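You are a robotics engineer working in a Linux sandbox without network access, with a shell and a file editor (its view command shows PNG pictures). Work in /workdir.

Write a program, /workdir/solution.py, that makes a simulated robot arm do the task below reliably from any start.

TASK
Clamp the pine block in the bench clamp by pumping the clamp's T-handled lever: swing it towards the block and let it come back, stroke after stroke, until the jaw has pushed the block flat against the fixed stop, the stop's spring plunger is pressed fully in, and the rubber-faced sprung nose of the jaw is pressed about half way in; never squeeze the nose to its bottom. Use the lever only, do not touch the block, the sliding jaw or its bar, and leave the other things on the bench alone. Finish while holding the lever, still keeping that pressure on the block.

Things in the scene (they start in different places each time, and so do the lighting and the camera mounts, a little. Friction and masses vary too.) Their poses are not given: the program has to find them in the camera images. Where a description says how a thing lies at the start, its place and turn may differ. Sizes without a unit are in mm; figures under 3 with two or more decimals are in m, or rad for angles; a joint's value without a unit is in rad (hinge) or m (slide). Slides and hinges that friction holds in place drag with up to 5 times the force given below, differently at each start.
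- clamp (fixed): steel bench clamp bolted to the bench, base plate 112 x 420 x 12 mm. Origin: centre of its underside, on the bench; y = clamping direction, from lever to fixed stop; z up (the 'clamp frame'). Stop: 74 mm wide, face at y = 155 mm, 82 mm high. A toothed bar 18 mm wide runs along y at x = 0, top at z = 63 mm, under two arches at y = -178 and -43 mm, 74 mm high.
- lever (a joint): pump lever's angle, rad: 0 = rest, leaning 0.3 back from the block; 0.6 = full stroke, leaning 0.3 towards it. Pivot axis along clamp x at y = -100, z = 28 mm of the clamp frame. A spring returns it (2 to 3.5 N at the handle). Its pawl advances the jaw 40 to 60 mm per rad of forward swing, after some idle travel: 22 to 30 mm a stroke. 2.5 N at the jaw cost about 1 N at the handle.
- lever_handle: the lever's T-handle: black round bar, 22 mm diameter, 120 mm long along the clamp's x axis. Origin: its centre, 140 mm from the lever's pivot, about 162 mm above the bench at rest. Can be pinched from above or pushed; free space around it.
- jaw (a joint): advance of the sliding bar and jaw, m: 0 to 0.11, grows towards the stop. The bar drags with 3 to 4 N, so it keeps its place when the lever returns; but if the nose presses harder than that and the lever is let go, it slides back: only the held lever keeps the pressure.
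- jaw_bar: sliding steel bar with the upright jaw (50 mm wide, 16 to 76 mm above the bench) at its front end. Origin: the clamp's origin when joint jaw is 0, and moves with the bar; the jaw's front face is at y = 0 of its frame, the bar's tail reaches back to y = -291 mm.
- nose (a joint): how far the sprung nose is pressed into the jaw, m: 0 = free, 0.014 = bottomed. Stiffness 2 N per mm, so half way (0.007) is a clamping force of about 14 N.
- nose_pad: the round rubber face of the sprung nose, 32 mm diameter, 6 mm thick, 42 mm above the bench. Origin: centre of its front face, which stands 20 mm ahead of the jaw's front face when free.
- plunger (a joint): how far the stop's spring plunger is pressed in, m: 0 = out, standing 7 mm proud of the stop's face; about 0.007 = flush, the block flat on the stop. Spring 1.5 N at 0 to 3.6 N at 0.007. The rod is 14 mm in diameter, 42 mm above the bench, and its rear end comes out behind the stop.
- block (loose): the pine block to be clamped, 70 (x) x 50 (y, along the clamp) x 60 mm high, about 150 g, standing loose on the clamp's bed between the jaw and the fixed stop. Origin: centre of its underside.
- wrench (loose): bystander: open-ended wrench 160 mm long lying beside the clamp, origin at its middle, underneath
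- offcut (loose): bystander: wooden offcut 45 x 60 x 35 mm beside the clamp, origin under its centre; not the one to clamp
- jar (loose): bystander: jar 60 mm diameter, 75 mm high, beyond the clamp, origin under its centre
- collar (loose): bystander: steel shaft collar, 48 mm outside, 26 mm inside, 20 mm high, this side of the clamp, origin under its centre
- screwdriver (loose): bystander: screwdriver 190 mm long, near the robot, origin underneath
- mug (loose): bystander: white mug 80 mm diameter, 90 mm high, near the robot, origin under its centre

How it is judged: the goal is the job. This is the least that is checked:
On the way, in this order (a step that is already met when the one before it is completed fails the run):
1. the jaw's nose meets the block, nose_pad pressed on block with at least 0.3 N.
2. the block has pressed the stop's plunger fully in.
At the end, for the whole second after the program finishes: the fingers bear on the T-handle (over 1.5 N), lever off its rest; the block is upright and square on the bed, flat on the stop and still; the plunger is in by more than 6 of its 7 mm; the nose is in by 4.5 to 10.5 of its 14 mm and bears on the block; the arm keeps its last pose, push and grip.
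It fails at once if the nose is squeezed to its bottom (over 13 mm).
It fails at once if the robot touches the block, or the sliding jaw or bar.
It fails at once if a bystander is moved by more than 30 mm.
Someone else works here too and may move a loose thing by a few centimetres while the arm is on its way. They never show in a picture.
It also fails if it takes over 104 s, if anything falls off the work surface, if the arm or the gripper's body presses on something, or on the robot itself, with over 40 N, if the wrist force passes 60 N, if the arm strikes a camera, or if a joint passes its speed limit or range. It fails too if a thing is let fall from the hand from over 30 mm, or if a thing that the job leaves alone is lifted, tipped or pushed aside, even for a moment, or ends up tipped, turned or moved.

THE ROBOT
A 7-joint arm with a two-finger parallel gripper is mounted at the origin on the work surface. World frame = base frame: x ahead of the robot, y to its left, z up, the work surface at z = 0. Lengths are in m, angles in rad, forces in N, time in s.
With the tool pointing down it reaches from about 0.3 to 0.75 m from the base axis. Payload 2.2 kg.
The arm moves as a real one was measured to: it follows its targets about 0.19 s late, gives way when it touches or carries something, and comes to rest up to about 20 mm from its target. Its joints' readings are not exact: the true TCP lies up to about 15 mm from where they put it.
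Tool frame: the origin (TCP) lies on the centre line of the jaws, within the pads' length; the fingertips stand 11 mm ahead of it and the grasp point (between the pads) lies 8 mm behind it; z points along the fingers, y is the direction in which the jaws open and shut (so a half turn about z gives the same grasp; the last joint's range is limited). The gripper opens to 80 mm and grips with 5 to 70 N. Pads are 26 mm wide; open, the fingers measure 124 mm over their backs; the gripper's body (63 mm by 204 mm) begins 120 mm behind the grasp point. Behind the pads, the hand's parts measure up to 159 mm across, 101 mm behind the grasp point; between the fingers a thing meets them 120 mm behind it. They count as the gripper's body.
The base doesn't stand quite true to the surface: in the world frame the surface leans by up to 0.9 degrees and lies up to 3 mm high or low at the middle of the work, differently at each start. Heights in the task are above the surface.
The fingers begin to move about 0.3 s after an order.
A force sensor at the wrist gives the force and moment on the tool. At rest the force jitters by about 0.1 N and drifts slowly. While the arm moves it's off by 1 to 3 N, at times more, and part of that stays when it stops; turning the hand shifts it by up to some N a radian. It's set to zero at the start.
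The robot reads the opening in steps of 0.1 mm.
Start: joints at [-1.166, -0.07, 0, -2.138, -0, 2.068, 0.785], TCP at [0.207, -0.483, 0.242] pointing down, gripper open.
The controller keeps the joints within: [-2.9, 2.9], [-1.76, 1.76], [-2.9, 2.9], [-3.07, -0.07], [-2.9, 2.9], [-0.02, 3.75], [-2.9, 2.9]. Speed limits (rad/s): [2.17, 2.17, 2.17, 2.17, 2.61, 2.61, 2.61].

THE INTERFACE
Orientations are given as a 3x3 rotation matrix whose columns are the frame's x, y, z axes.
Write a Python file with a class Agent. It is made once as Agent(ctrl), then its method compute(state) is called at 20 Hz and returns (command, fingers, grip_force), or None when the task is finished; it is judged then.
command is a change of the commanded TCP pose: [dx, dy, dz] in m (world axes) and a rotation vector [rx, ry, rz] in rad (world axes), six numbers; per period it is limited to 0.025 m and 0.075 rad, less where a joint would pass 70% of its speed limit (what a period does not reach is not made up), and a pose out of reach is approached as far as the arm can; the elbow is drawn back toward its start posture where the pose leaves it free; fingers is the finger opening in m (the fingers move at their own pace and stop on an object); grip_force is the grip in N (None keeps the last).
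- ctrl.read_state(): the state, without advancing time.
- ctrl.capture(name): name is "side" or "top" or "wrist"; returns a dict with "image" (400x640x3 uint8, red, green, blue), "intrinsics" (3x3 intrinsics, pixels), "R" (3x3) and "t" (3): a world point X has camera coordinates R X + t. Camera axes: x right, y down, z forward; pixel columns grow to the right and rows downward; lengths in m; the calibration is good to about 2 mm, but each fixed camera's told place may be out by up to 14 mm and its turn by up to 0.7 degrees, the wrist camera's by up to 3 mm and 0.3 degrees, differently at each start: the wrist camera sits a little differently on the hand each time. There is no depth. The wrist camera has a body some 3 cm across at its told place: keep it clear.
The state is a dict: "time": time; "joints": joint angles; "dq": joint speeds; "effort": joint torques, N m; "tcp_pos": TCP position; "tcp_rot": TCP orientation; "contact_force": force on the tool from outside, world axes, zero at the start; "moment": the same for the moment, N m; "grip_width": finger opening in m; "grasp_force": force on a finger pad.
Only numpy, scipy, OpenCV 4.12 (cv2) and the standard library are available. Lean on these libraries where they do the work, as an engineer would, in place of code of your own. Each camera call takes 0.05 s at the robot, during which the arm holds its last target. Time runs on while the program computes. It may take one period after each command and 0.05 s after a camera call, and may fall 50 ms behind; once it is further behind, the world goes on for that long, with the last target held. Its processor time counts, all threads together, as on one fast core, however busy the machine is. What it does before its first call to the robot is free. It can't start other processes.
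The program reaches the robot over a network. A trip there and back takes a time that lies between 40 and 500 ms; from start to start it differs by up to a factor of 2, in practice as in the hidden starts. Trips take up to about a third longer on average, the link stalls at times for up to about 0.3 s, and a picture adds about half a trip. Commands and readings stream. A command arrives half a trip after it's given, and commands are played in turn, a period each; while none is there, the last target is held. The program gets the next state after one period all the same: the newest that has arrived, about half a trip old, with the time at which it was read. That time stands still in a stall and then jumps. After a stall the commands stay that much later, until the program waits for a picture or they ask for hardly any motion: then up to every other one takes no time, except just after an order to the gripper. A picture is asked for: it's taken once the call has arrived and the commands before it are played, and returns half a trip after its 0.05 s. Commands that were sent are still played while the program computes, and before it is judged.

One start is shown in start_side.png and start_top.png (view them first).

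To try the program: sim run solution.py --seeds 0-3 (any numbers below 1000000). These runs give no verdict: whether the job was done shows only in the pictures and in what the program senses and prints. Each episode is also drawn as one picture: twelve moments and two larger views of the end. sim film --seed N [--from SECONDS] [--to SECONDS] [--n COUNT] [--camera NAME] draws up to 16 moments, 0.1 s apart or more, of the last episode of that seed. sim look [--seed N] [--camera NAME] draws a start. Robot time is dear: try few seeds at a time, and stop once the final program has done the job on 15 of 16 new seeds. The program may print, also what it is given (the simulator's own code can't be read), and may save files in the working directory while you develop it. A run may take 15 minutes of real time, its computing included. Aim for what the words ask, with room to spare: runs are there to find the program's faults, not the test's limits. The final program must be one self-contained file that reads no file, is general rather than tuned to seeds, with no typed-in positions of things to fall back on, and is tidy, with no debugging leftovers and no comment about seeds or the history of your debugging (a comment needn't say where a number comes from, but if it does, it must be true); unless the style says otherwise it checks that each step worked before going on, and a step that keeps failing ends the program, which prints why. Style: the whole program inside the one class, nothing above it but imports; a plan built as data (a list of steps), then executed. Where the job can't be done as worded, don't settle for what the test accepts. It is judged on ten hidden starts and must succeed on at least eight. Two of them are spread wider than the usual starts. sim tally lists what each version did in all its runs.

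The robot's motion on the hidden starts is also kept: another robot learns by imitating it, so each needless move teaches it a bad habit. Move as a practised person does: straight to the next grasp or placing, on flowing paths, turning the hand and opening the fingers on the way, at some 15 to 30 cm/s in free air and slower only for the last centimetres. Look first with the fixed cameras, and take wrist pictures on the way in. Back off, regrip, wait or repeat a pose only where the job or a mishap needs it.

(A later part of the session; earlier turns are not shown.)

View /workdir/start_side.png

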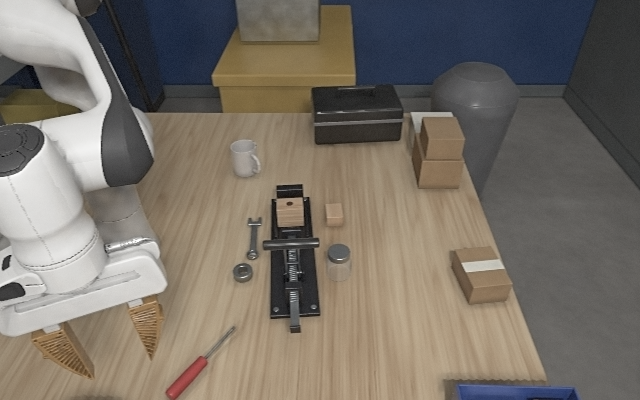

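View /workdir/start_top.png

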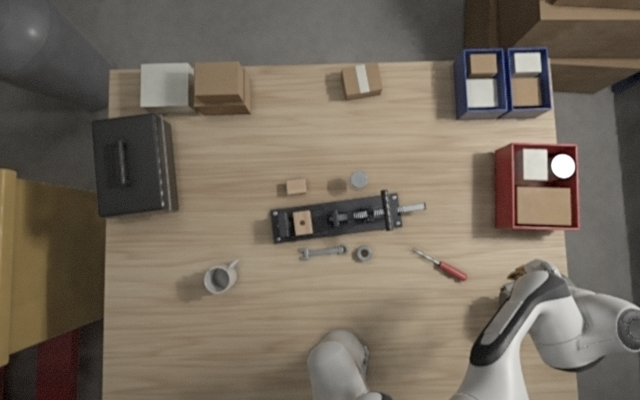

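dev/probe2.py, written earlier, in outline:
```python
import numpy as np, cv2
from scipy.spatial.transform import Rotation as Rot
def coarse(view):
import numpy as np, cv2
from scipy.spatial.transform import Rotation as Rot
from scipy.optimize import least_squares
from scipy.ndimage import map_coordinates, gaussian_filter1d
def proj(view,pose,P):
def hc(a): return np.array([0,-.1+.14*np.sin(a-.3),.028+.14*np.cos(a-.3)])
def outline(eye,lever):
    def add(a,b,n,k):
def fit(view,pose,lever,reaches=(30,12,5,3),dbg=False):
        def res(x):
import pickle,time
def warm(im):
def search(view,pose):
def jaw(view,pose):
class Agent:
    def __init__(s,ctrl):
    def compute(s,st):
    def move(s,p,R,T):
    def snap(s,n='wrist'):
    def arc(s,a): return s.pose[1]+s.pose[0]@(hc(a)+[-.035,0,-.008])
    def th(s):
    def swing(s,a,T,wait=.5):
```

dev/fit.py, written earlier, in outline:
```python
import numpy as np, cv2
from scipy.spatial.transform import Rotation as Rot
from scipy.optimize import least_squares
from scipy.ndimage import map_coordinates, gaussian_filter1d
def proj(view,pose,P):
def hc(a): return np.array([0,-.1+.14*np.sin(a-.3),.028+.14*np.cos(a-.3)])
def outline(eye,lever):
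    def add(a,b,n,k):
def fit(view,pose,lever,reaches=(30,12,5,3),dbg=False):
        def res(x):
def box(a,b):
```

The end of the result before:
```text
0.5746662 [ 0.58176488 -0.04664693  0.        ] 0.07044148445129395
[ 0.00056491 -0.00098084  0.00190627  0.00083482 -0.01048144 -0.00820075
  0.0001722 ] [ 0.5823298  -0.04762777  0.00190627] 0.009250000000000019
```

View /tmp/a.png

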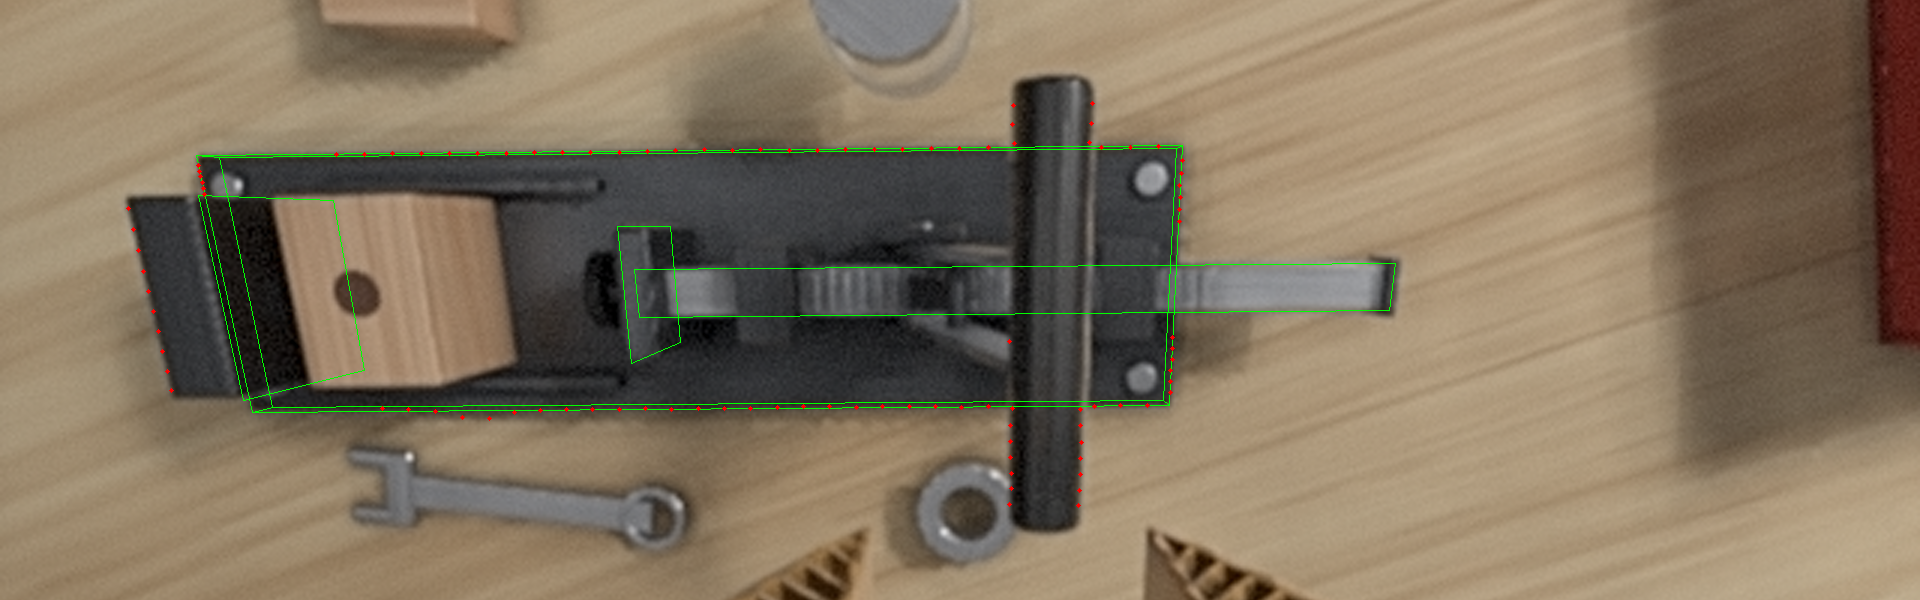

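```bash
cd /workdir; sed -i 's/x\[6\]\/.002\]/x[6]\/(.002 if lever==0 else .1)]/' dev/probe2.py; sim run dev/probe2.py --seeds 0
```

```text
seed 0: ran (59.13 s, 2.27 s of it while the program computed)
  peaks (forces smoothed over 0.04 s; joint_speed as a share of its limit): {'wrist_N': 17.81, 'joint_speed': 0.2}
  printed:
    0.7327457666397095 0.582 -0.03400000000000003 -0.3665191429188092
    0.5746662
    [ 0.5823 -0.0476  0.0019] [ 0.0026 -0.0102 -0.3485] 0.009250000000000019
    (np.float64(0.02179033835395594), array([-0.036 , -0.1384,  0.1626]))
    t 7.6 cmd 0.010 th 0.020 jaw 9.3 [-0.0359  0.     -0.0002] [-0.7069  0.0846  2.9353] 0.019557 14.999727308750153
    t 9.7 cmd 0.600 th 0.428 jaw 21.3 [-0.0354  0.      0.0029] [ 1.2603 -9.3516  4.0557] 0.019680000000000003 14.997795671224594
    t 11.7 cmd 0.010 th 0.019 jaw 21.5 [-0.0354  0.      0.0027] [-1.9853  0.5794  4.0628] 0.019557 15.002356991171837
    t 13.8 cmd 0.600 th 0.426 jaw 33.0 [-0.0352  0.      0.0055] [ 0.5847 -9.2721  5.5994] 0.019680000000000003 15.000949837267399
    t 15.8 cmd 0.010 th 0.019 jaw 34.0 [-0.0351  0.      0.0043] [-1.9401  1.1501  4.5356] 0.019557 15.003150925040245
    t 18.0 cmd 0.600 th 0.427 jaw 45.3 [-0.035   0.      0.0067] [ 0.0986 -9.0188  6.7091] 0.019680000000000003 15.003036707639694
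    t 20.0 cmd 0.010 th 0.019 jaw 45.8 [-0.0349  0.      0.0047] [-1.6647  1.255   4.6574] 0.019557 15.002506747841835
    t 22.1 cmd 0.600 th 0.427 jaw 57.0 [-0.0347  0.      0.0069] [ 0.1603 -8.8352  6.6138] 0.019680000000000003 15.003925189375877
    t 24.1 cmd 0.010 th 0.019 jaw 58.3 [-0.0347  0.      0.0048] [-1.7037  1.1519  4.5784] 0.019557 15.00219851732254
    t 26.4 cmd 0.600 th 0.424 jaw 68.8 [-0.0345  0.      0.007 ] [ 0.4683 -9.0511  6.8553] 0.019680000000000003 15.002381578087807
    t 28.8 cmd 0.010 th 0.019 jaw 70.0 [-0.0344  0.      0.005 ] [-1.6708  1.267   4.6334] 0.019557 15.002382919192314
    t 30.3 cmd 0.130 th 0.060 jaw 69.8 [-0.0341  0.      0.005 ] [-4.6797 -3.8232  5.7768] 0.019557 15.001894533634186
    t 31.8 cmd 0.250 th 0.158 jaw 69.0 [-0.0339  0.      0.0053] [-4.6971 -5.0653  7.232 ] 0.019680000000000003 15.016382485628128
    t 33.3 cmd 0.370 th 0.200 jaw 69.3 [-0.0341  0.      0.0055] [-2.6688 -9.2073  7.5327] 0.019680000000000003 15.005012825131416
    t 35.0 cmd 0.490 th 0.323 jaw 14.0 [-0.0342  0.      0.006 ] [ 0.7551 -9.0009  5.3429] 0.019680000000000003 15.001356191933155
    t 36.5 cmd 0.610 th 0.415 jaw 24.8 [-0.0342  0.      0.0072] [  0.8575 -10.1508   7.071 ] 0.019680000000000003 15.000460557639599
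    t 38.0 cmd 0.730 th 0.521 jaw 86.0 [-0.0342  0.      0.0065] [  0.236  -10.7293   9.2896] 0.019680000000000003 15.00413317233324
    t 40.0 cmd 0.010 th 0.019 jaw 87.5 [-0.0341  0.      0.0047] [-2.0628  0.737   5.3962] 0.019557 14.997968897223473
    t 41.6 cmd 0.060 th 0.022 jaw 87.0 [-0.0341  0.      0.0046] [-1.8703 -1.8807  5.0756] 0.019557 14.994862675666809
    t 43.1 cmd 0.110 th 0.053 jaw 37.3 [-0.0339  0.      0.0047] [-3.8549 -3.245   5.2589] 0.019557 14.998125582933426
    t 44.6 cmd 0.230 th 0.147 jaw 86.5 [-0.0336  0.      0.005 ] [-5.1308 -5.1642  6.5199] 0.019680000000000003 15.022619739174843
    t 46.1 cmd 0.280 th 0.152 jaw 86.3 [-0.0336  0.      0.0051] [-5.1377 -7.387   7.091 ] 0.019680000000000003 15.009957924485207
    t 47.7 cmd 0.330 th 0.158 jaw 86.3 [-0.0336  0.      0.0051] [-4.95   -9.2426  7.3126] 0.019680000000000003 15.00560738146305
    t 49.4 cmd 0.380 th 0.182 jaw 87.3 [-0.0336  0.      0.0053] [ -4.2888 -10.4273   7.7515] 0.019680000000000003 15.006862040609121
    t 51.0 cmd 0.430 th 0.212 jaw 88.3 [-0.0337  0.      0.0053] [ -2.1904 -11.5254   7.9925] 0.019680000000000003 15.006255861371756
    t 52.4 cmd 0.480 th 0.243 jaw 89.0 [-0.0338  0.      0.0052] [ -1.8203 -12.597    7.7296] 0.019680000000000003 15.004118252545595
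    t 53.9 cmd 0.530 th 0.273 jaw 90.3 [-0.0337  0.      0.0054] [ -1.5463 -13.6435   8.2635] 0.019680000000000003 15.003376565873623
    t 55.4 cmd 0.580 th 0.303 jaw 12.8 [-0.0337  0.      0.0058] [ -2.2453 -14.7499   9.5874] 0.019680000000000003 15.004042312502861
    t 57.6 cmd 0.580 th 0.306 jaw 12.5 [-0.0337  0.      0.0058] [ -2.1058 -14.7754   9.7945] 0.019680000000000003 15.004814160056412
seed 0 drawn, picture: /workdir/pics/film_5_0.png
1 run
```

```bash
cd /workdir; python - <<'E'
import sys,pickle,glob;sys.path.insert(0,'dev')
from probe2 import *
import fit as F
log,V,pose=pickle.load(open(sorted(glob.glob('dev/p2_*'))[-1],'rb'))
cv2.imwrite('/tmp/a.png',np.vstack([cv2.resize(V[i]['image'][70:270,:,::-1],None,fx=3,fy=3,interpolation=cv2.INTER_CUBIC) for i in (3,18,-1)]))
E
```

View /tmp/a.png

View /workdir/pics/film_5_0.png

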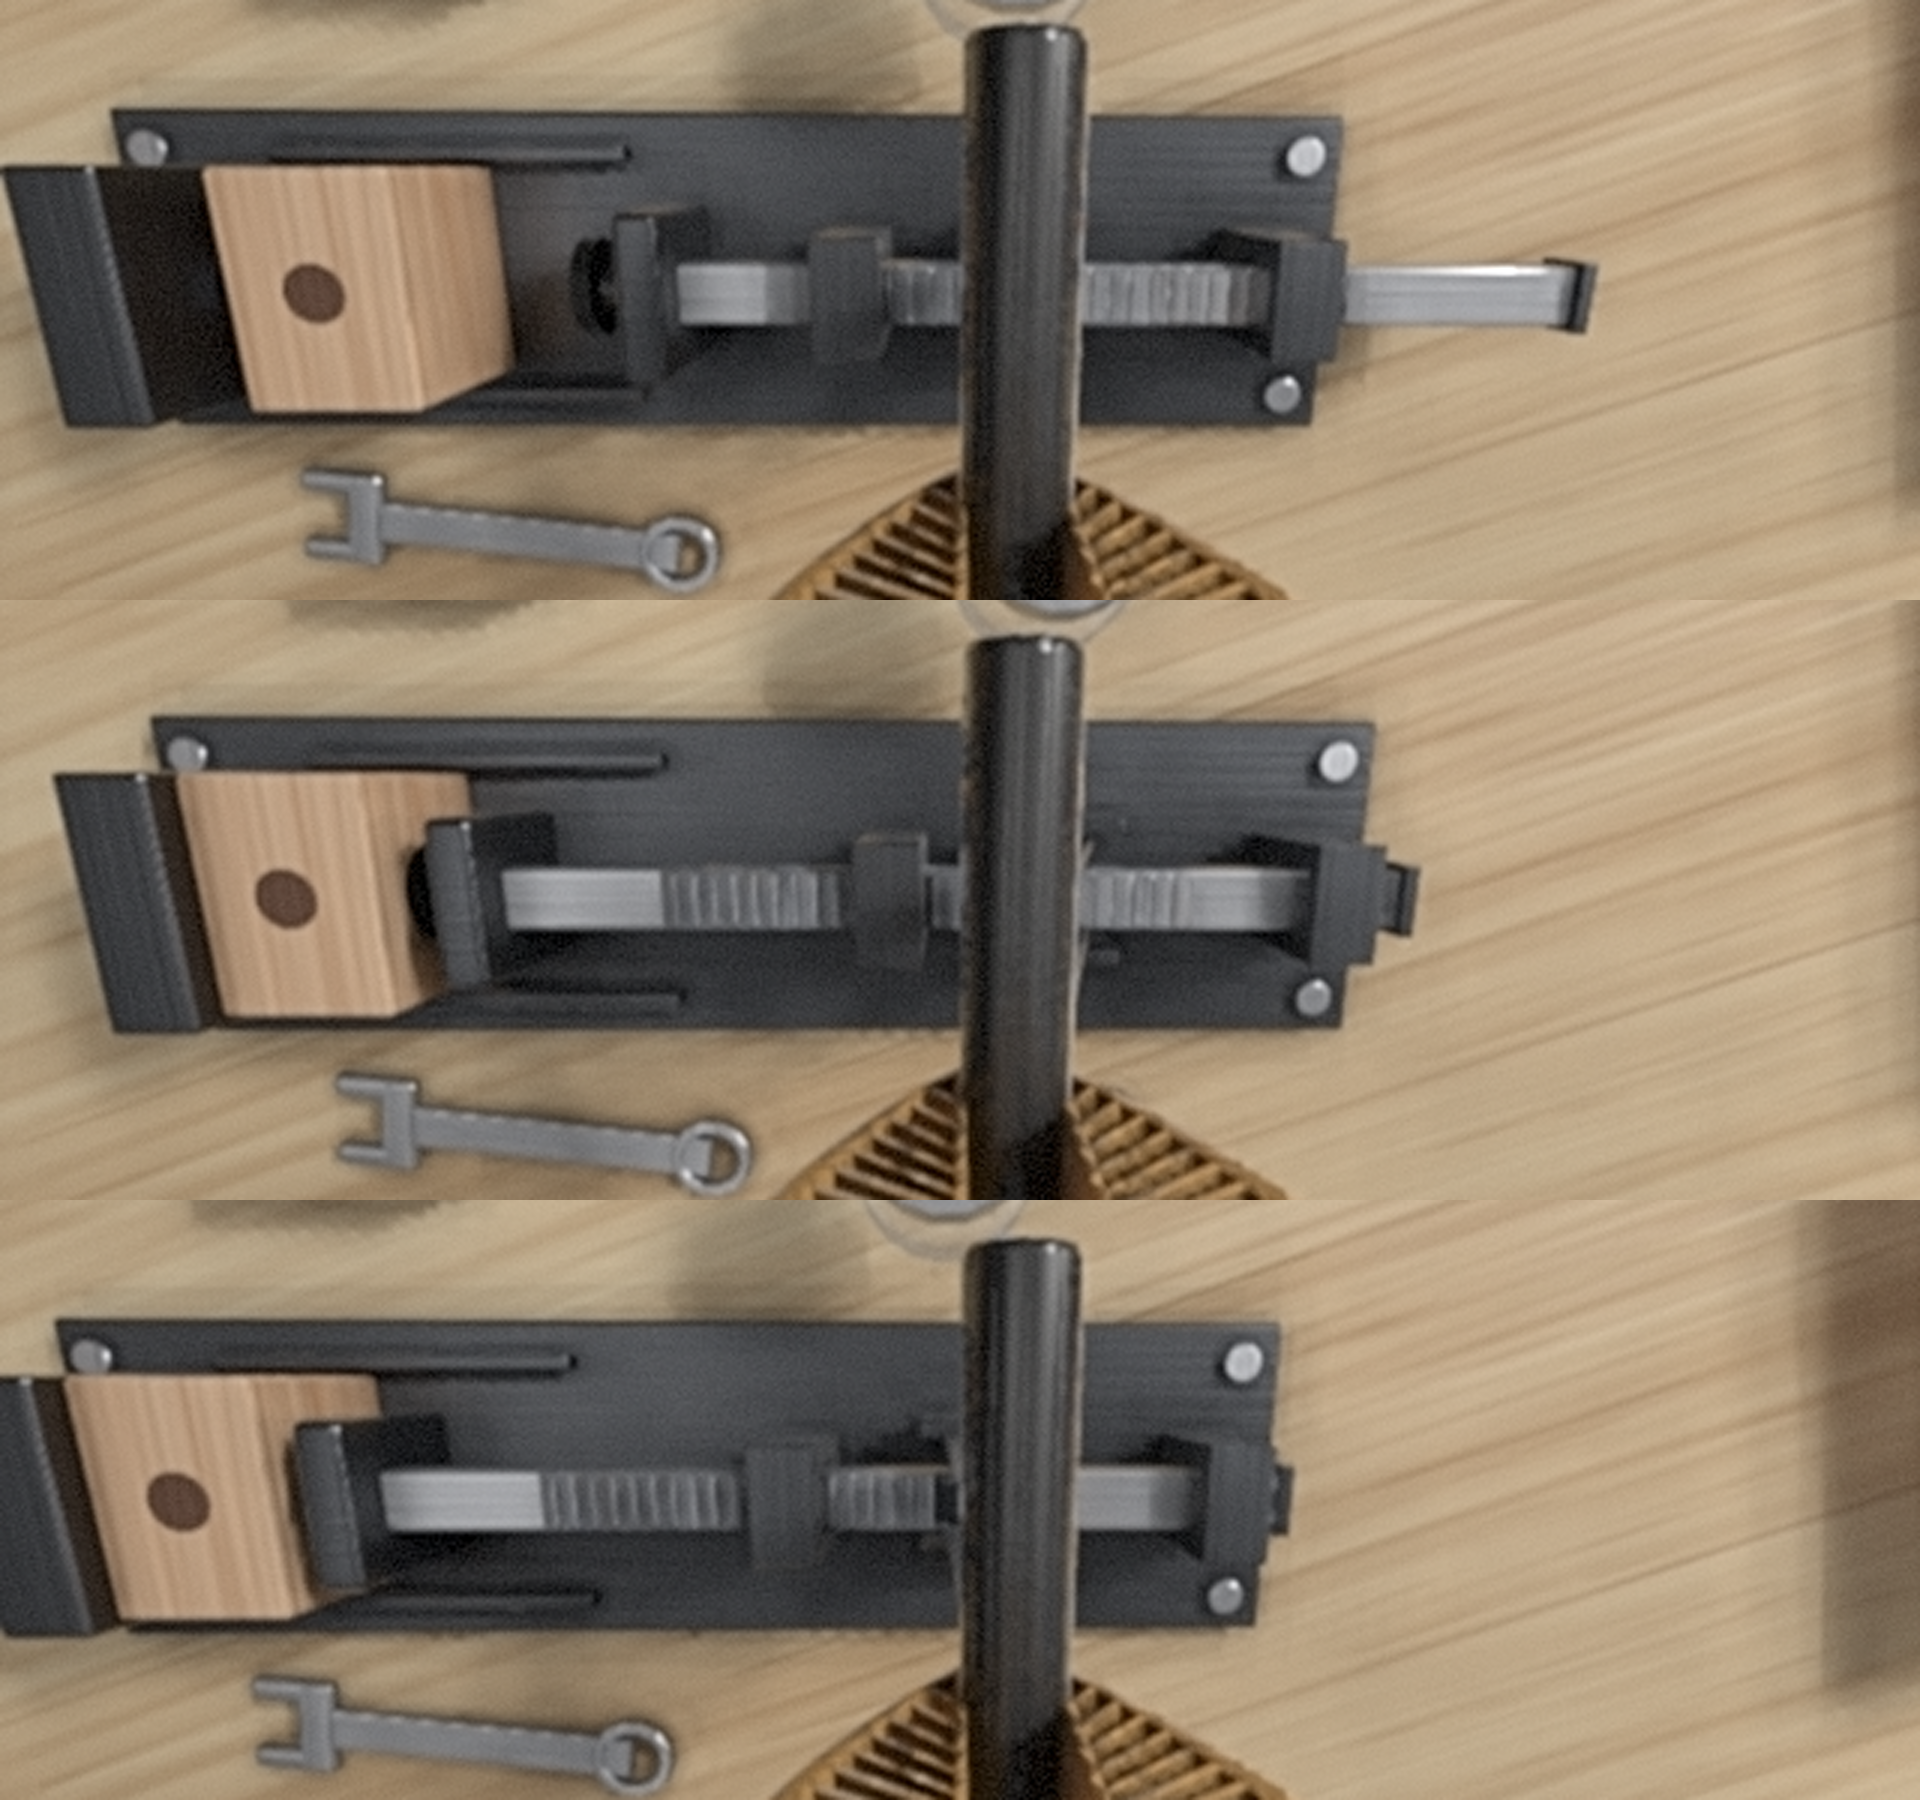

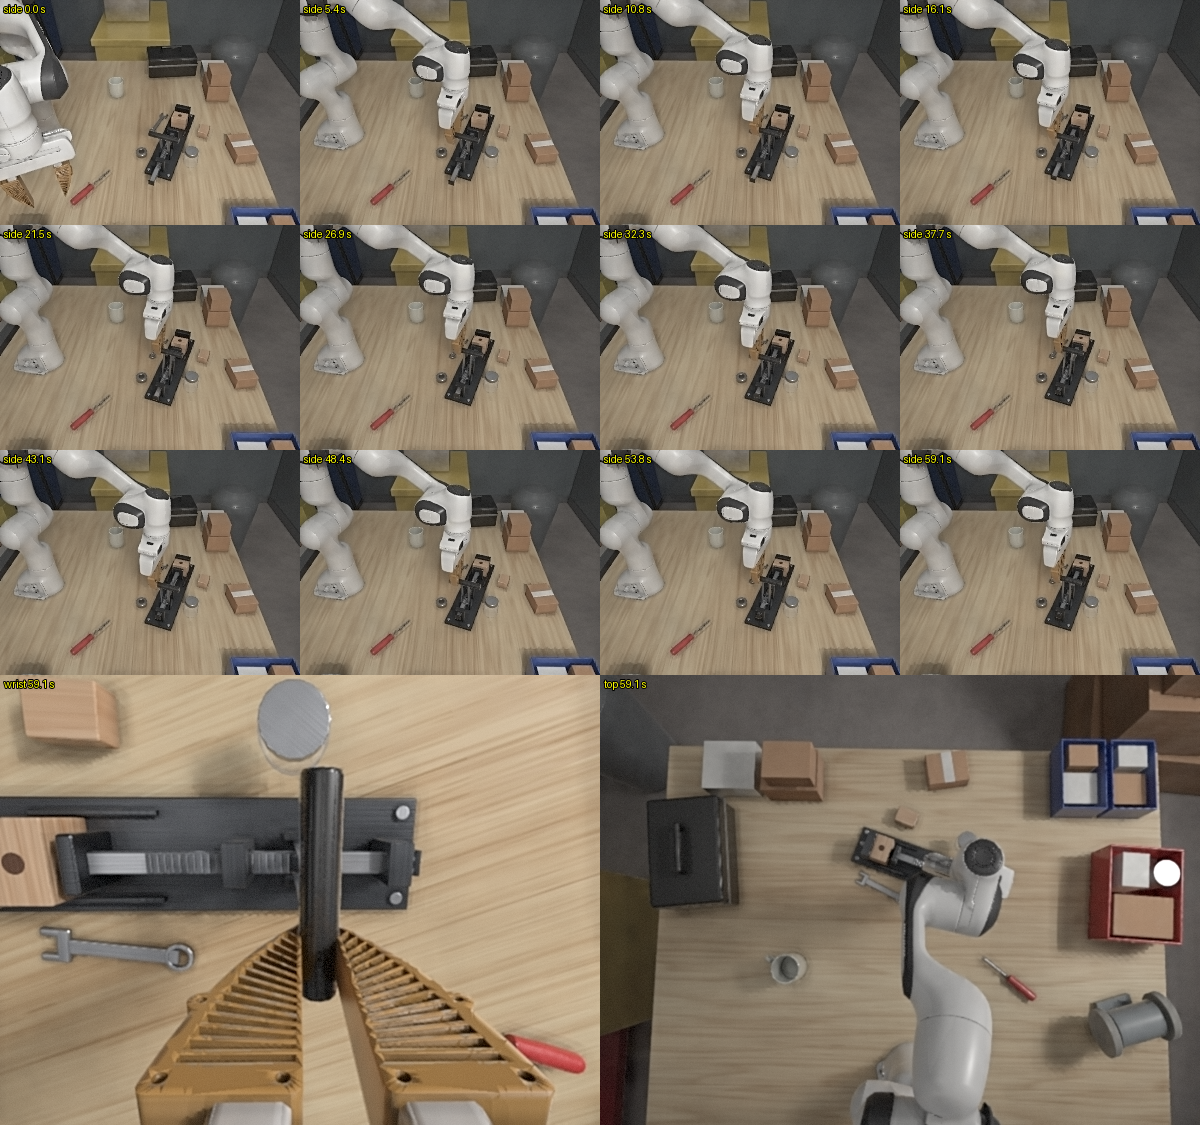

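```bash
cd /workdir; cat > dev/t5.py <<'E'
import sys,pickle,glob;sys.path.insert(0,'dev')
from probe2 import *
np.set_printoptions(precision=4,suppress=True,linewidth=200)
log,V,pose=pickle.load(open(sorted(glob.glob('dev/p2_*'))[-1],'rb'))
def prof(v,p,y,x,z):
    X,Y=np.meshgrid(x,y);u=proj(v,p,np.stack([X,Y,0*X+z],-1)).astype(np.float32)
    return cv2.remap(v['image'].astype(np.float32),u,None,cv2.INTER_CUBIC).mean(1)
def edge(pr,y,sg):
    return y[(sg*gaussian_filter1d(pr,3,order=1)).argmax()]
S=[]
for i,v in enumerate(V[2:]):
    p,x,e,r=fit(v,pose,v['th'],(8,4,3),True)
    y=np.arange(-.024,.12,.00025);pr=prof(v,p,y,np.linspace(-.006,.006,7),.063);b=2*pr[:,2]-pr[:,0]
    k=np.convolve(b,np.r_[-np.ones(40),np.ones(40)]/40,'same');k[:40]=k[-40:]=0;i0=k.argmax();j=edge(b[i0-16:i0+16],y[i0-16:i0+16],-1)+.012
    y=np.arange(j-.006,j+.006,.0001);jf=[edge(prof(v,p,y,s*np.linspace(.016,.021,5),.076)[:,0],y,1) for s in(1,-1)]
    y=np.arange(.13,.16,.0001);bf=[edge(prof(v,p,y,s*np.linspace(.01,.03,9),.072)[:,0],y,-1) for s in(1,-1)]
    tilt=(Rot.from_matrix(pose[0].T@v['st']['tcp_rot'])*Rot.from_euler('x',np.pi)).as_rotvec()
    print('%d th %.3f vis %.3f j %.1f'%(i+2,v['th'],v['th']+x[6],j*1e3),np.array(jf)*1e3,np.array(bf)*1e3,x[:6],tilt,len(e),round(k.max()))
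    if i+2 in(17,18,22,30):
        Y,X=np.meshgrid(np.arange(.2,.02,-.000125),np.arange(.045,-.045,-.00025));u=proj(v,p,np.stack([X,Y,0*X+.074],-1)).astype(np.float32)
        im=cv2.remap(v['image'][...,::-1],u,None,cv2.INTER_CUBIC)
        for yy in range(20,200,5): c=(200-yy)*8;cv2.line(im,(c,0),(c,25 if yy%10==0 else 10),(0,255,0));yy%10 or cv2.putText(im,str(yy),(c,40),0,.5,(0,255,0))
        S.append(im)
cv2.imwrite('/tmp/a.png',np.vstack(S))
for st,p,R in log:
    if 11.5<st['time']<15.5:
        q=pose[0].T@(st['tcp_pos']-.008*st['tcp_rot'][:,2]-pose[1]);print('%.2f'%st['time'],pose[0].T@(p-pose[1]),q,'%.3f'%(np.arcsin((q[1]+.1)/.14)+.3),pose[0].T@st['contact_force'])
E
python dev/t5.py
```

View /tmp/a.png

```text
2 th 0.020 vis 0.004 j 9.3 [11.15 13.65] [138.7 138.1] [-0.0002  0.002  -0.0008 -0.0048  0.0091  0.0036] [0.002  0.0247 0.0012] 94 74
3 th 0.428 vis 0.414 j 21.5 [27.1 18.9] [136.6 136.1] [ 0.0011  0.0024  0.0017  0.0013 -0.0022  0.0029] [-0.0233  0.0052  0.0102] 99 68
4 th 0.019 vis 0.003 j 21.8 [23.45 25.75] [138.9 138.8] [ 0.0001  0.0019 -0.0012 -0.0065  0.0074  0.0033] [-0.0144  0.0207 -0.0067] 96 75
5 th 0.426 vis 0.413 j 53.0 [55.1 55.3] [136.4 136. ] [ 0.001   0.0024  0.0017  0.0005 -0.003   0.0026] [-0.0228  0.0031  0.0099] 101 64
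6 th 0.019 vis 0.005 j 34.0 [35.6 39.3] [139.7 139.1] [-0.      0.0017 -0.0015 -0.005   0.007   0.0033] [-0.0145  0.0189 -0.0067] 98 79
7 th 0.427 vis 0.413 j 65.5 [69.2 66.6] [136.4 136.1] [ 0.0011  0.0024  0.0018 -0.0017 -0.0072  0.0023] [-0.0224  0.002   0.0098] 99 68
8 th 0.019 vis 0.003 j 45.8 [48.15 51.15] [139.2 138.7] [ 0.      0.0018 -0.0012 -0.0069  0.0036  0.0038] [-0.0143  0.0178 -0.0068] 99 76
9 th 0.427 vis 0.413 j 78.3 [83.05 82.75] [136.3 136.1] [ 0.0011  0.0024  0.0018 -0.002  -0.0077  0.0025] [-0.0223  0.0013  0.0097] 100 71
10 th 0.019 vis 0.006 j 58.3 [60.75 60.45] [139.8 139. ] [-0.0001  0.0016 -0.0015 -0.0024  0.0106  0.0031] [-0.0143  0.0172 -0.0068] 97 73
11 th 0.424 vis 0.412 j 91.0 [89.6 88.8] [142.3 142.4] [ 0.0011  0.0023  0.0018 -0.0002 -0.0058  0.0021] [-0.0225  0.0007  0.0097] 101 79
12 th 0.019 vis 0.004 j 70.0 [72.7 72.4] [145.2 145.6] [-0.0001  0.0017 -0.0015 -0.0049  0.0078  0.0036] [-0.0142  0.0166 -0.0068] 98 69
13 th 0.060 vis 0.040 j 69.8 [72.25 75.25] [145.7 145.3] [ 0.0004  0.002  -0.0011 -0.0059  0.0121  0.0023] [-0.0136  0.0137  0.0036] 94 72
14 th 0.158 vis 0.152 j 69.3 [71.15 74.05] [143.1 143.3] [ 0.0006  0.0019  0.0005 -0.0022 -0.0105  0.0022] [-0.0124  0.0082  0.0112] 94 78
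15 th 0.200 vis 0.166 j 69.3 [74.65 74.65] [143.3 144.3] [ 0.0009  0.0027  0.0011 -0.014  -0.021   0.0036] [-0.0201  0.0058  0.0084] 97 76
16 th 0.323 vis 0.308 j 75.3 [76.95 79.75] [148.9 149. ] [ 0.001   0.0026  0.0016 -0.0039 -0.0062  0.0015] [-0.0212  0.0022  0.0095] 98 80
17 th 0.415 vis 0.400 j 80.3 [81.85 84.15] [152.3 152.6] [ 0.0011  0.0025  0.0018 -0.0019 -0.0061  0.0025] [-0.0245 -0.0002  0.0091] 100 78
18 th 0.521 vis 0.502 j 86.0 [87.7 91.4] [156.9 157. ] [ 0.0014  0.0028  0.0019 -0.0037 -0.0078  0.0024] [-0.0257  0.001   0.0085] 103 77
19 th 0.019 vis 0.004 j 87.5 [90.4 90.2] [141.8 155. ] [-0.0001  0.0018 -0.0016 -0.0028  0.0157  0.0036] [-0.0158  0.0177 -0.0069] 96 62
20 th 0.022 vis 0.005 j 87.0 [89.7 89.6] [141.2 154.7] [ 0.      0.0019 -0.001  -0.0062  0.0069  0.0036] [-0.0155  0.0176 -0.0063] 95 61
21 th 0.053 vis 0.030 j 87.5 [90.1 93.1] [147.7 159.3] [ 0.0003  0.002  -0.0015 -0.0102  0.0082  0.0034] [-0.0149  0.0154  0.0014] 96 63
22 th 0.147 vis 0.144 j 86.8 [88.85 88.75] [157.8 158.1] [ 0.0005  0.0017  0.0005  0.0004 -0.0082  0.0026] [-0.0137  0.0098  0.012 ] 95 70
23 th 0.152 vis 0.144 j 86.3 [88.75 90.85] [157.8 158.1] [ 0.0007  0.002   0.0006 -0.0031 -0.0114  0.0019] [-0.0137  0.0094  0.0092] 95 69
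24 th 0.158 vis 0.149 j 86.3 [88.35 90.05] [157.6 157.9] [ 0.0008  0.0022  0.0007 -0.0024 -0.0095  0.002 ] [-0.019   0.0087  0.0076] 95 71
25 th 0.182 vis 0.173 j 87.3 [89.55 89.65] [157.9 158.4] [ 0.0009  0.0021  0.0006 -0.005  -0.0172  0.0023] [-0.0239  0.007   0.0071] 92 72
26 th 0.212 vis 0.201 j 88.3 [90.05 93.75] [157.5 158. ] [ 0.001   0.0024  0.0009 -0.0052 -0.0148  0.0024] [-0.0274  0.0056  0.0068] 97 74
27 th 0.243 vis 0.228 j 89.3 [90.95 91.45] [157.3 157.9] [ 0.0011  0.0026  0.001  -0.0076 -0.0167  0.0026] [-0.0304  0.0044  0.0068] 93 74
28 th 0.273 vis 0.254 j 90.3 [92.05 94.85] [157.2 158. ] [ 0.0012  0.0028  0.0012 -0.0132 -0.0243  0.0028] [-0.0332  0.003   0.0066] 90 75
29 th 0.303 vis 0.289 j 92.0 [97.5 97.5] [157.5 158.1] [ 0.0011  0.0026  0.0012 -0.0073 -0.0187  0.0032] [-0.036   0.0014  0.0061] 94 77
30 th 0.306 vis 0.288 j 91.8 [97.05 97.35] [157.2 157.8] [ 0.0012  0.0028  0.0013 -0.0086 -0.0184  0.0034] [-0.0361  0.0013  0.0065] 94 77
11.78 [-0.035  -0.1394  0.1544] [-0.0354 -0.1388  0.1653] 0.019 [-5.5713 -1.4284  4.1166]
11.82 [-0.035  -0.1379  0.1548] [-0.0354 -0.1388  0.1653] 0.019 [-5.5227 -1.4378  4.2187]
11.86 [-0.035  -0.1354  0.1554] [-0.0354 -0.1388  0.1653] 0.019 [-5.6774 -1.3124  4.224 ]
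11.91 [-0.035  -0.1318  0.1563] [-0.0354 -0.1388  0.1653] 0.019 [-5.7377 -1.6287  4.1922]
11.95 [-0.035  -0.127   0.1574] [-0.0354 -0.1388  0.1653] 0.019 [-5.6373 -1.5449  3.8749]
12.00 [-0.035  -0.1211  0.1584] [-0.0354 -0.1388  0.1653] 0.019 [-5.7117 -1.4784  4.1424]
12.05 [-0.035  -0.1144  0.1593] [-0.0354 -0.1388  0.1652] 0.019 [-5.8004 -1.5496  4.0338]
12.12 [-0.035  -0.107   0.1598] [-0.0354 -0.1388  0.1653] 0.019 [-5.5922 -1.4291  3.981 ]
12.17 [-0.035  -0.0993  0.16  ] [-0.0354 -0.1388  0.1652] 0.019 [-5.6936 -1.5323  4.0606]
12.22 [-0.035  -0.0916  0.1597] [-0.0354 -0.1388  0.1653] 0.019 [-5.8565 -1.4175  4.0289]
12.27 [-0.035  -0.0843  0.1591] [-0.0354 -0.1388  0.1653] 0.019 [-5.6427 -1.7888  4.0681]
12.31 [-0.035  -0.0775  0.1582] [-0.0354 -0.1388  0.1653] 0.019 [-5.7769 -1.557   4.1271]
12.36 [-0.035  -0.0717  0.1571] [-0.0354 -0.1387  0.1653] 0.020 [-5.5668 -1.9138  3.9837]
12.39 [-0.035  -0.0669  0.156 ] [-0.0354 -0.1386  0.1653] 0.021 [-5.6932 -2.8338  4.2981]
12.39 [-0.035  -0.0632  0.1551] [-0.0354 -0.1386  0.1653] 0.021 [-5.6932 -2.8338  4.2981]
12.43 [-0.035  -0.0607  0.1544] [-0.0354 -0.1384  0.1653] 0.022 [-5.9063 -4.5138  3.7355]
12.48 [-0.035  -0.0593  0.154 ] [-0.0354 -0.1379  0.1655] 0.026 [-6.2012 -5.3986  4.4766]
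12.55 [-0.035  -0.0587  0.1538] [-0.0353 -0.1361  0.1659] 0.039 [-6.9614 -6.2535  5.4547]
12.60 [-0.035  -0.0586  0.1537] [-0.0351 -0.1332  0.1666] 0.060 [-8.051  -6.7698  6.7044]
12.72 [-0.035  -0.0586  0.1537] [-0.0349 -0.1203  0.1694] 0.154 [-9.1061 -8.4013  7.995 ]
12.74 [-0.035  -0.0586  0.1537] [-0.035  -0.1181  0.1698] 0.171 [-8.4157 -8.6497  7.3271]
12.79 [-0.035  -0.0586  0.1537] [-0.0351 -0.112   0.1707] 0.214 [ -6.0851 -10.5851   4.9959]
12.85 [-0.035  -0.0586  0.1537] [-0.0352 -0.1058  0.1712] 0.259 [ -4.2095 -11.2481   4.5252]
12.90 [-0.035  -0.0586  0.1537] [-0.0352 -0.1008  0.1716] 0.294 [ -4.362  -11.2326   6.1409]
12.95 [-0.035  -0.0586  0.1537] [-0.0352 -0.0961  0.172 ] 0.328 [ -3.9789 -11.6123   6.4878]
13.00 [-0.035  -0.0586  0.1537] [-0.0353 -0.0918  0.1723] 0.359 [ -1.5979 -11.3397   3.9587]
13.05 [-0.035  -0.0586  0.1537] [-0.0352 -0.0882  0.1724] 0.384 [ -2.0749 -11.1452   5.1641]
13.10 [-0.035  -0.0586  0.1537] [-0.0352 -0.0855  0.1725] 0.404 [ -2.2694 -10.5735   4.4457]
13.15 [-0.035  -0.0586  0.1537] [-0.0352 -0.0837  0.1724] 0.417 [ -2.2527 -11.0191   5.6487]
13.22 [-0.035  -0.0588  0.1538] [-0.0352 -0.0825  0.1724] 0.425 [ -2.5942 -11.4528   5.4643]
13.91 [-0.035  -0.0595  0.154 ] [-0.0352 -0.0825  0.1724] 0.425 [ -3.0396 -11.5136   5.805 ]
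13.94 [-0.035  -0.0614  0.1546] [-0.0352 -0.0825  0.1724] 0.425 [ -3.1121 -11.5182   5.6463]
13.97 [-0.035  -0.0647  0.1555] [-0.0352 -0.0825  0.1724] 0.425 [ -3.0763 -11.6199   5.679 ]
14.02 [-0.035  -0.0694  0.1566] [-0.0352 -0.0825  0.1724] 0.425 [ -3.0099 -11.5264   5.7574]
14.11 [-0.035  -0.0755  0.1578] [-0.0352 -0.0825  0.1724] 0.425 [ -3.0862 -11.4673   5.6798]
14.16 [-0.035  -0.0827  0.1589] [-0.0352 -0.0825  0.1724] 0.425 [ -2.9545 -11.5392   5.6609]
14.22 [-0.035  -0.0908  0.1597] [-0.0352 -0.0825  0.1724] 0.425 [ -3.094  -11.5962   5.7056]
14.27 [-0.035  -0.0993  0.16  ] [-0.0352 -0.0825  0.1724] 0.425 [ -3.1859 -11.7143   5.7254]
14.28 [-0.035  -0.1078  0.1598] [-0.0352 -0.0825  0.1724] 0.425 [ -2.9993 -11.5246   5.6879]
14.31 [-0.035  -0.1159  0.1591] [-0.0352 -0.0825  0.1724] 0.425 [ -2.9807 -11.5594   5.6429]
14.36 [-0.035  -0.1232  0.1581] [-0.0352 -0.0825  0.1724] 0.425 [ -3.0973 -11.5774   5.5555]
14.46 [-0.035  -0.1292  0.1569] [-0.0352 -0.0828  0.1724] 0.423 [ -3.6194 -10.2821   5.9214]
14.50 [-0.035  -0.1339  0.1558] [-0.0351 -0.0831  0.1724] 0.421 [-4.5266 -8.5268  6.5028]
14.55 [-0.035  -0.1372  0.155 ] [-0.0351 -0.0836  0.1724] 0.418 [-5.6695 -6.7014  7.1242]
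14.60 [-0.035  -0.1391  0.1544] [-0.035  -0.0842  0.1724] 0.413 [-6.8949 -5.0433  8.0411]
14.62 [-0.035  -0.1399  0.1542] [-0.0349 -0.0846  0.1724] 0.411 [-7.3997 -5.177   8.2174]
14.67 [-0.035  -0.14    0.1542] [-0.0347 -0.0863  0.1725] 0.398 [-9.2225 -4.4909  8.237 ]
14.72 [-0.035  -0.14    0.1542] [-0.0347 -0.0893  0.1726] 0.376 [-9.2413 -4.4136  7.4427]
14.79 [-0.035  -0.14    0.1542] [-0.0346 -0.0959  0.1727] 0.329 [-9.8083 -3.4344  7.8672]
14.84 [-0.035  -0.14    0.1542] [-0.0346 -0.1017  0.1726] 0.288 [-10.3085  -3.1153   6.6586]
14.89 [-0.035  -0.14    0.1542] [-0.0346 -0.1085  0.1721] 0.239 [-8.0357 -3.4408  4.3619]
14.96 [-0.035  -0.14    0.1542] [-0.035  -0.1182  0.171 ] 0.170 [-3.2089 -2.704  -0.3633]
15.01 [-0.035  -0.14    0.1542] [-0.0351 -0.1251  0.17  ] 0.120 [-3.4806 -3.2988 -0.3934]
15.05 [-0.035  -0.14    0.1542] [-0.0351 -0.1303  0.1691] 0.082 [-3.4264 -3.3722 -0.0301]
15.10 [-0.035  -0.14    0.1542] [-0.0351 -0.1356  0.1679] 0.043 [-3.5937 -2.5236 -0.2037]
15.15 [-0.035  -0.14    0.1542] [-0.0352 -0.1392  0.1668] 0.016 [-5.3277  1.5083  4.417 ]
15.17 [-0.035  -0.14    0.1542] [-0.0352 -0.1393  0.1666] 0.015 [-5.5534  1.4209  7.2621]
15.22 [-0.035  -0.1399  0.1542] [-0.0351 -0.1388  0.1668] 0.019 [-5.8205 -1.0141  4.3558]
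```

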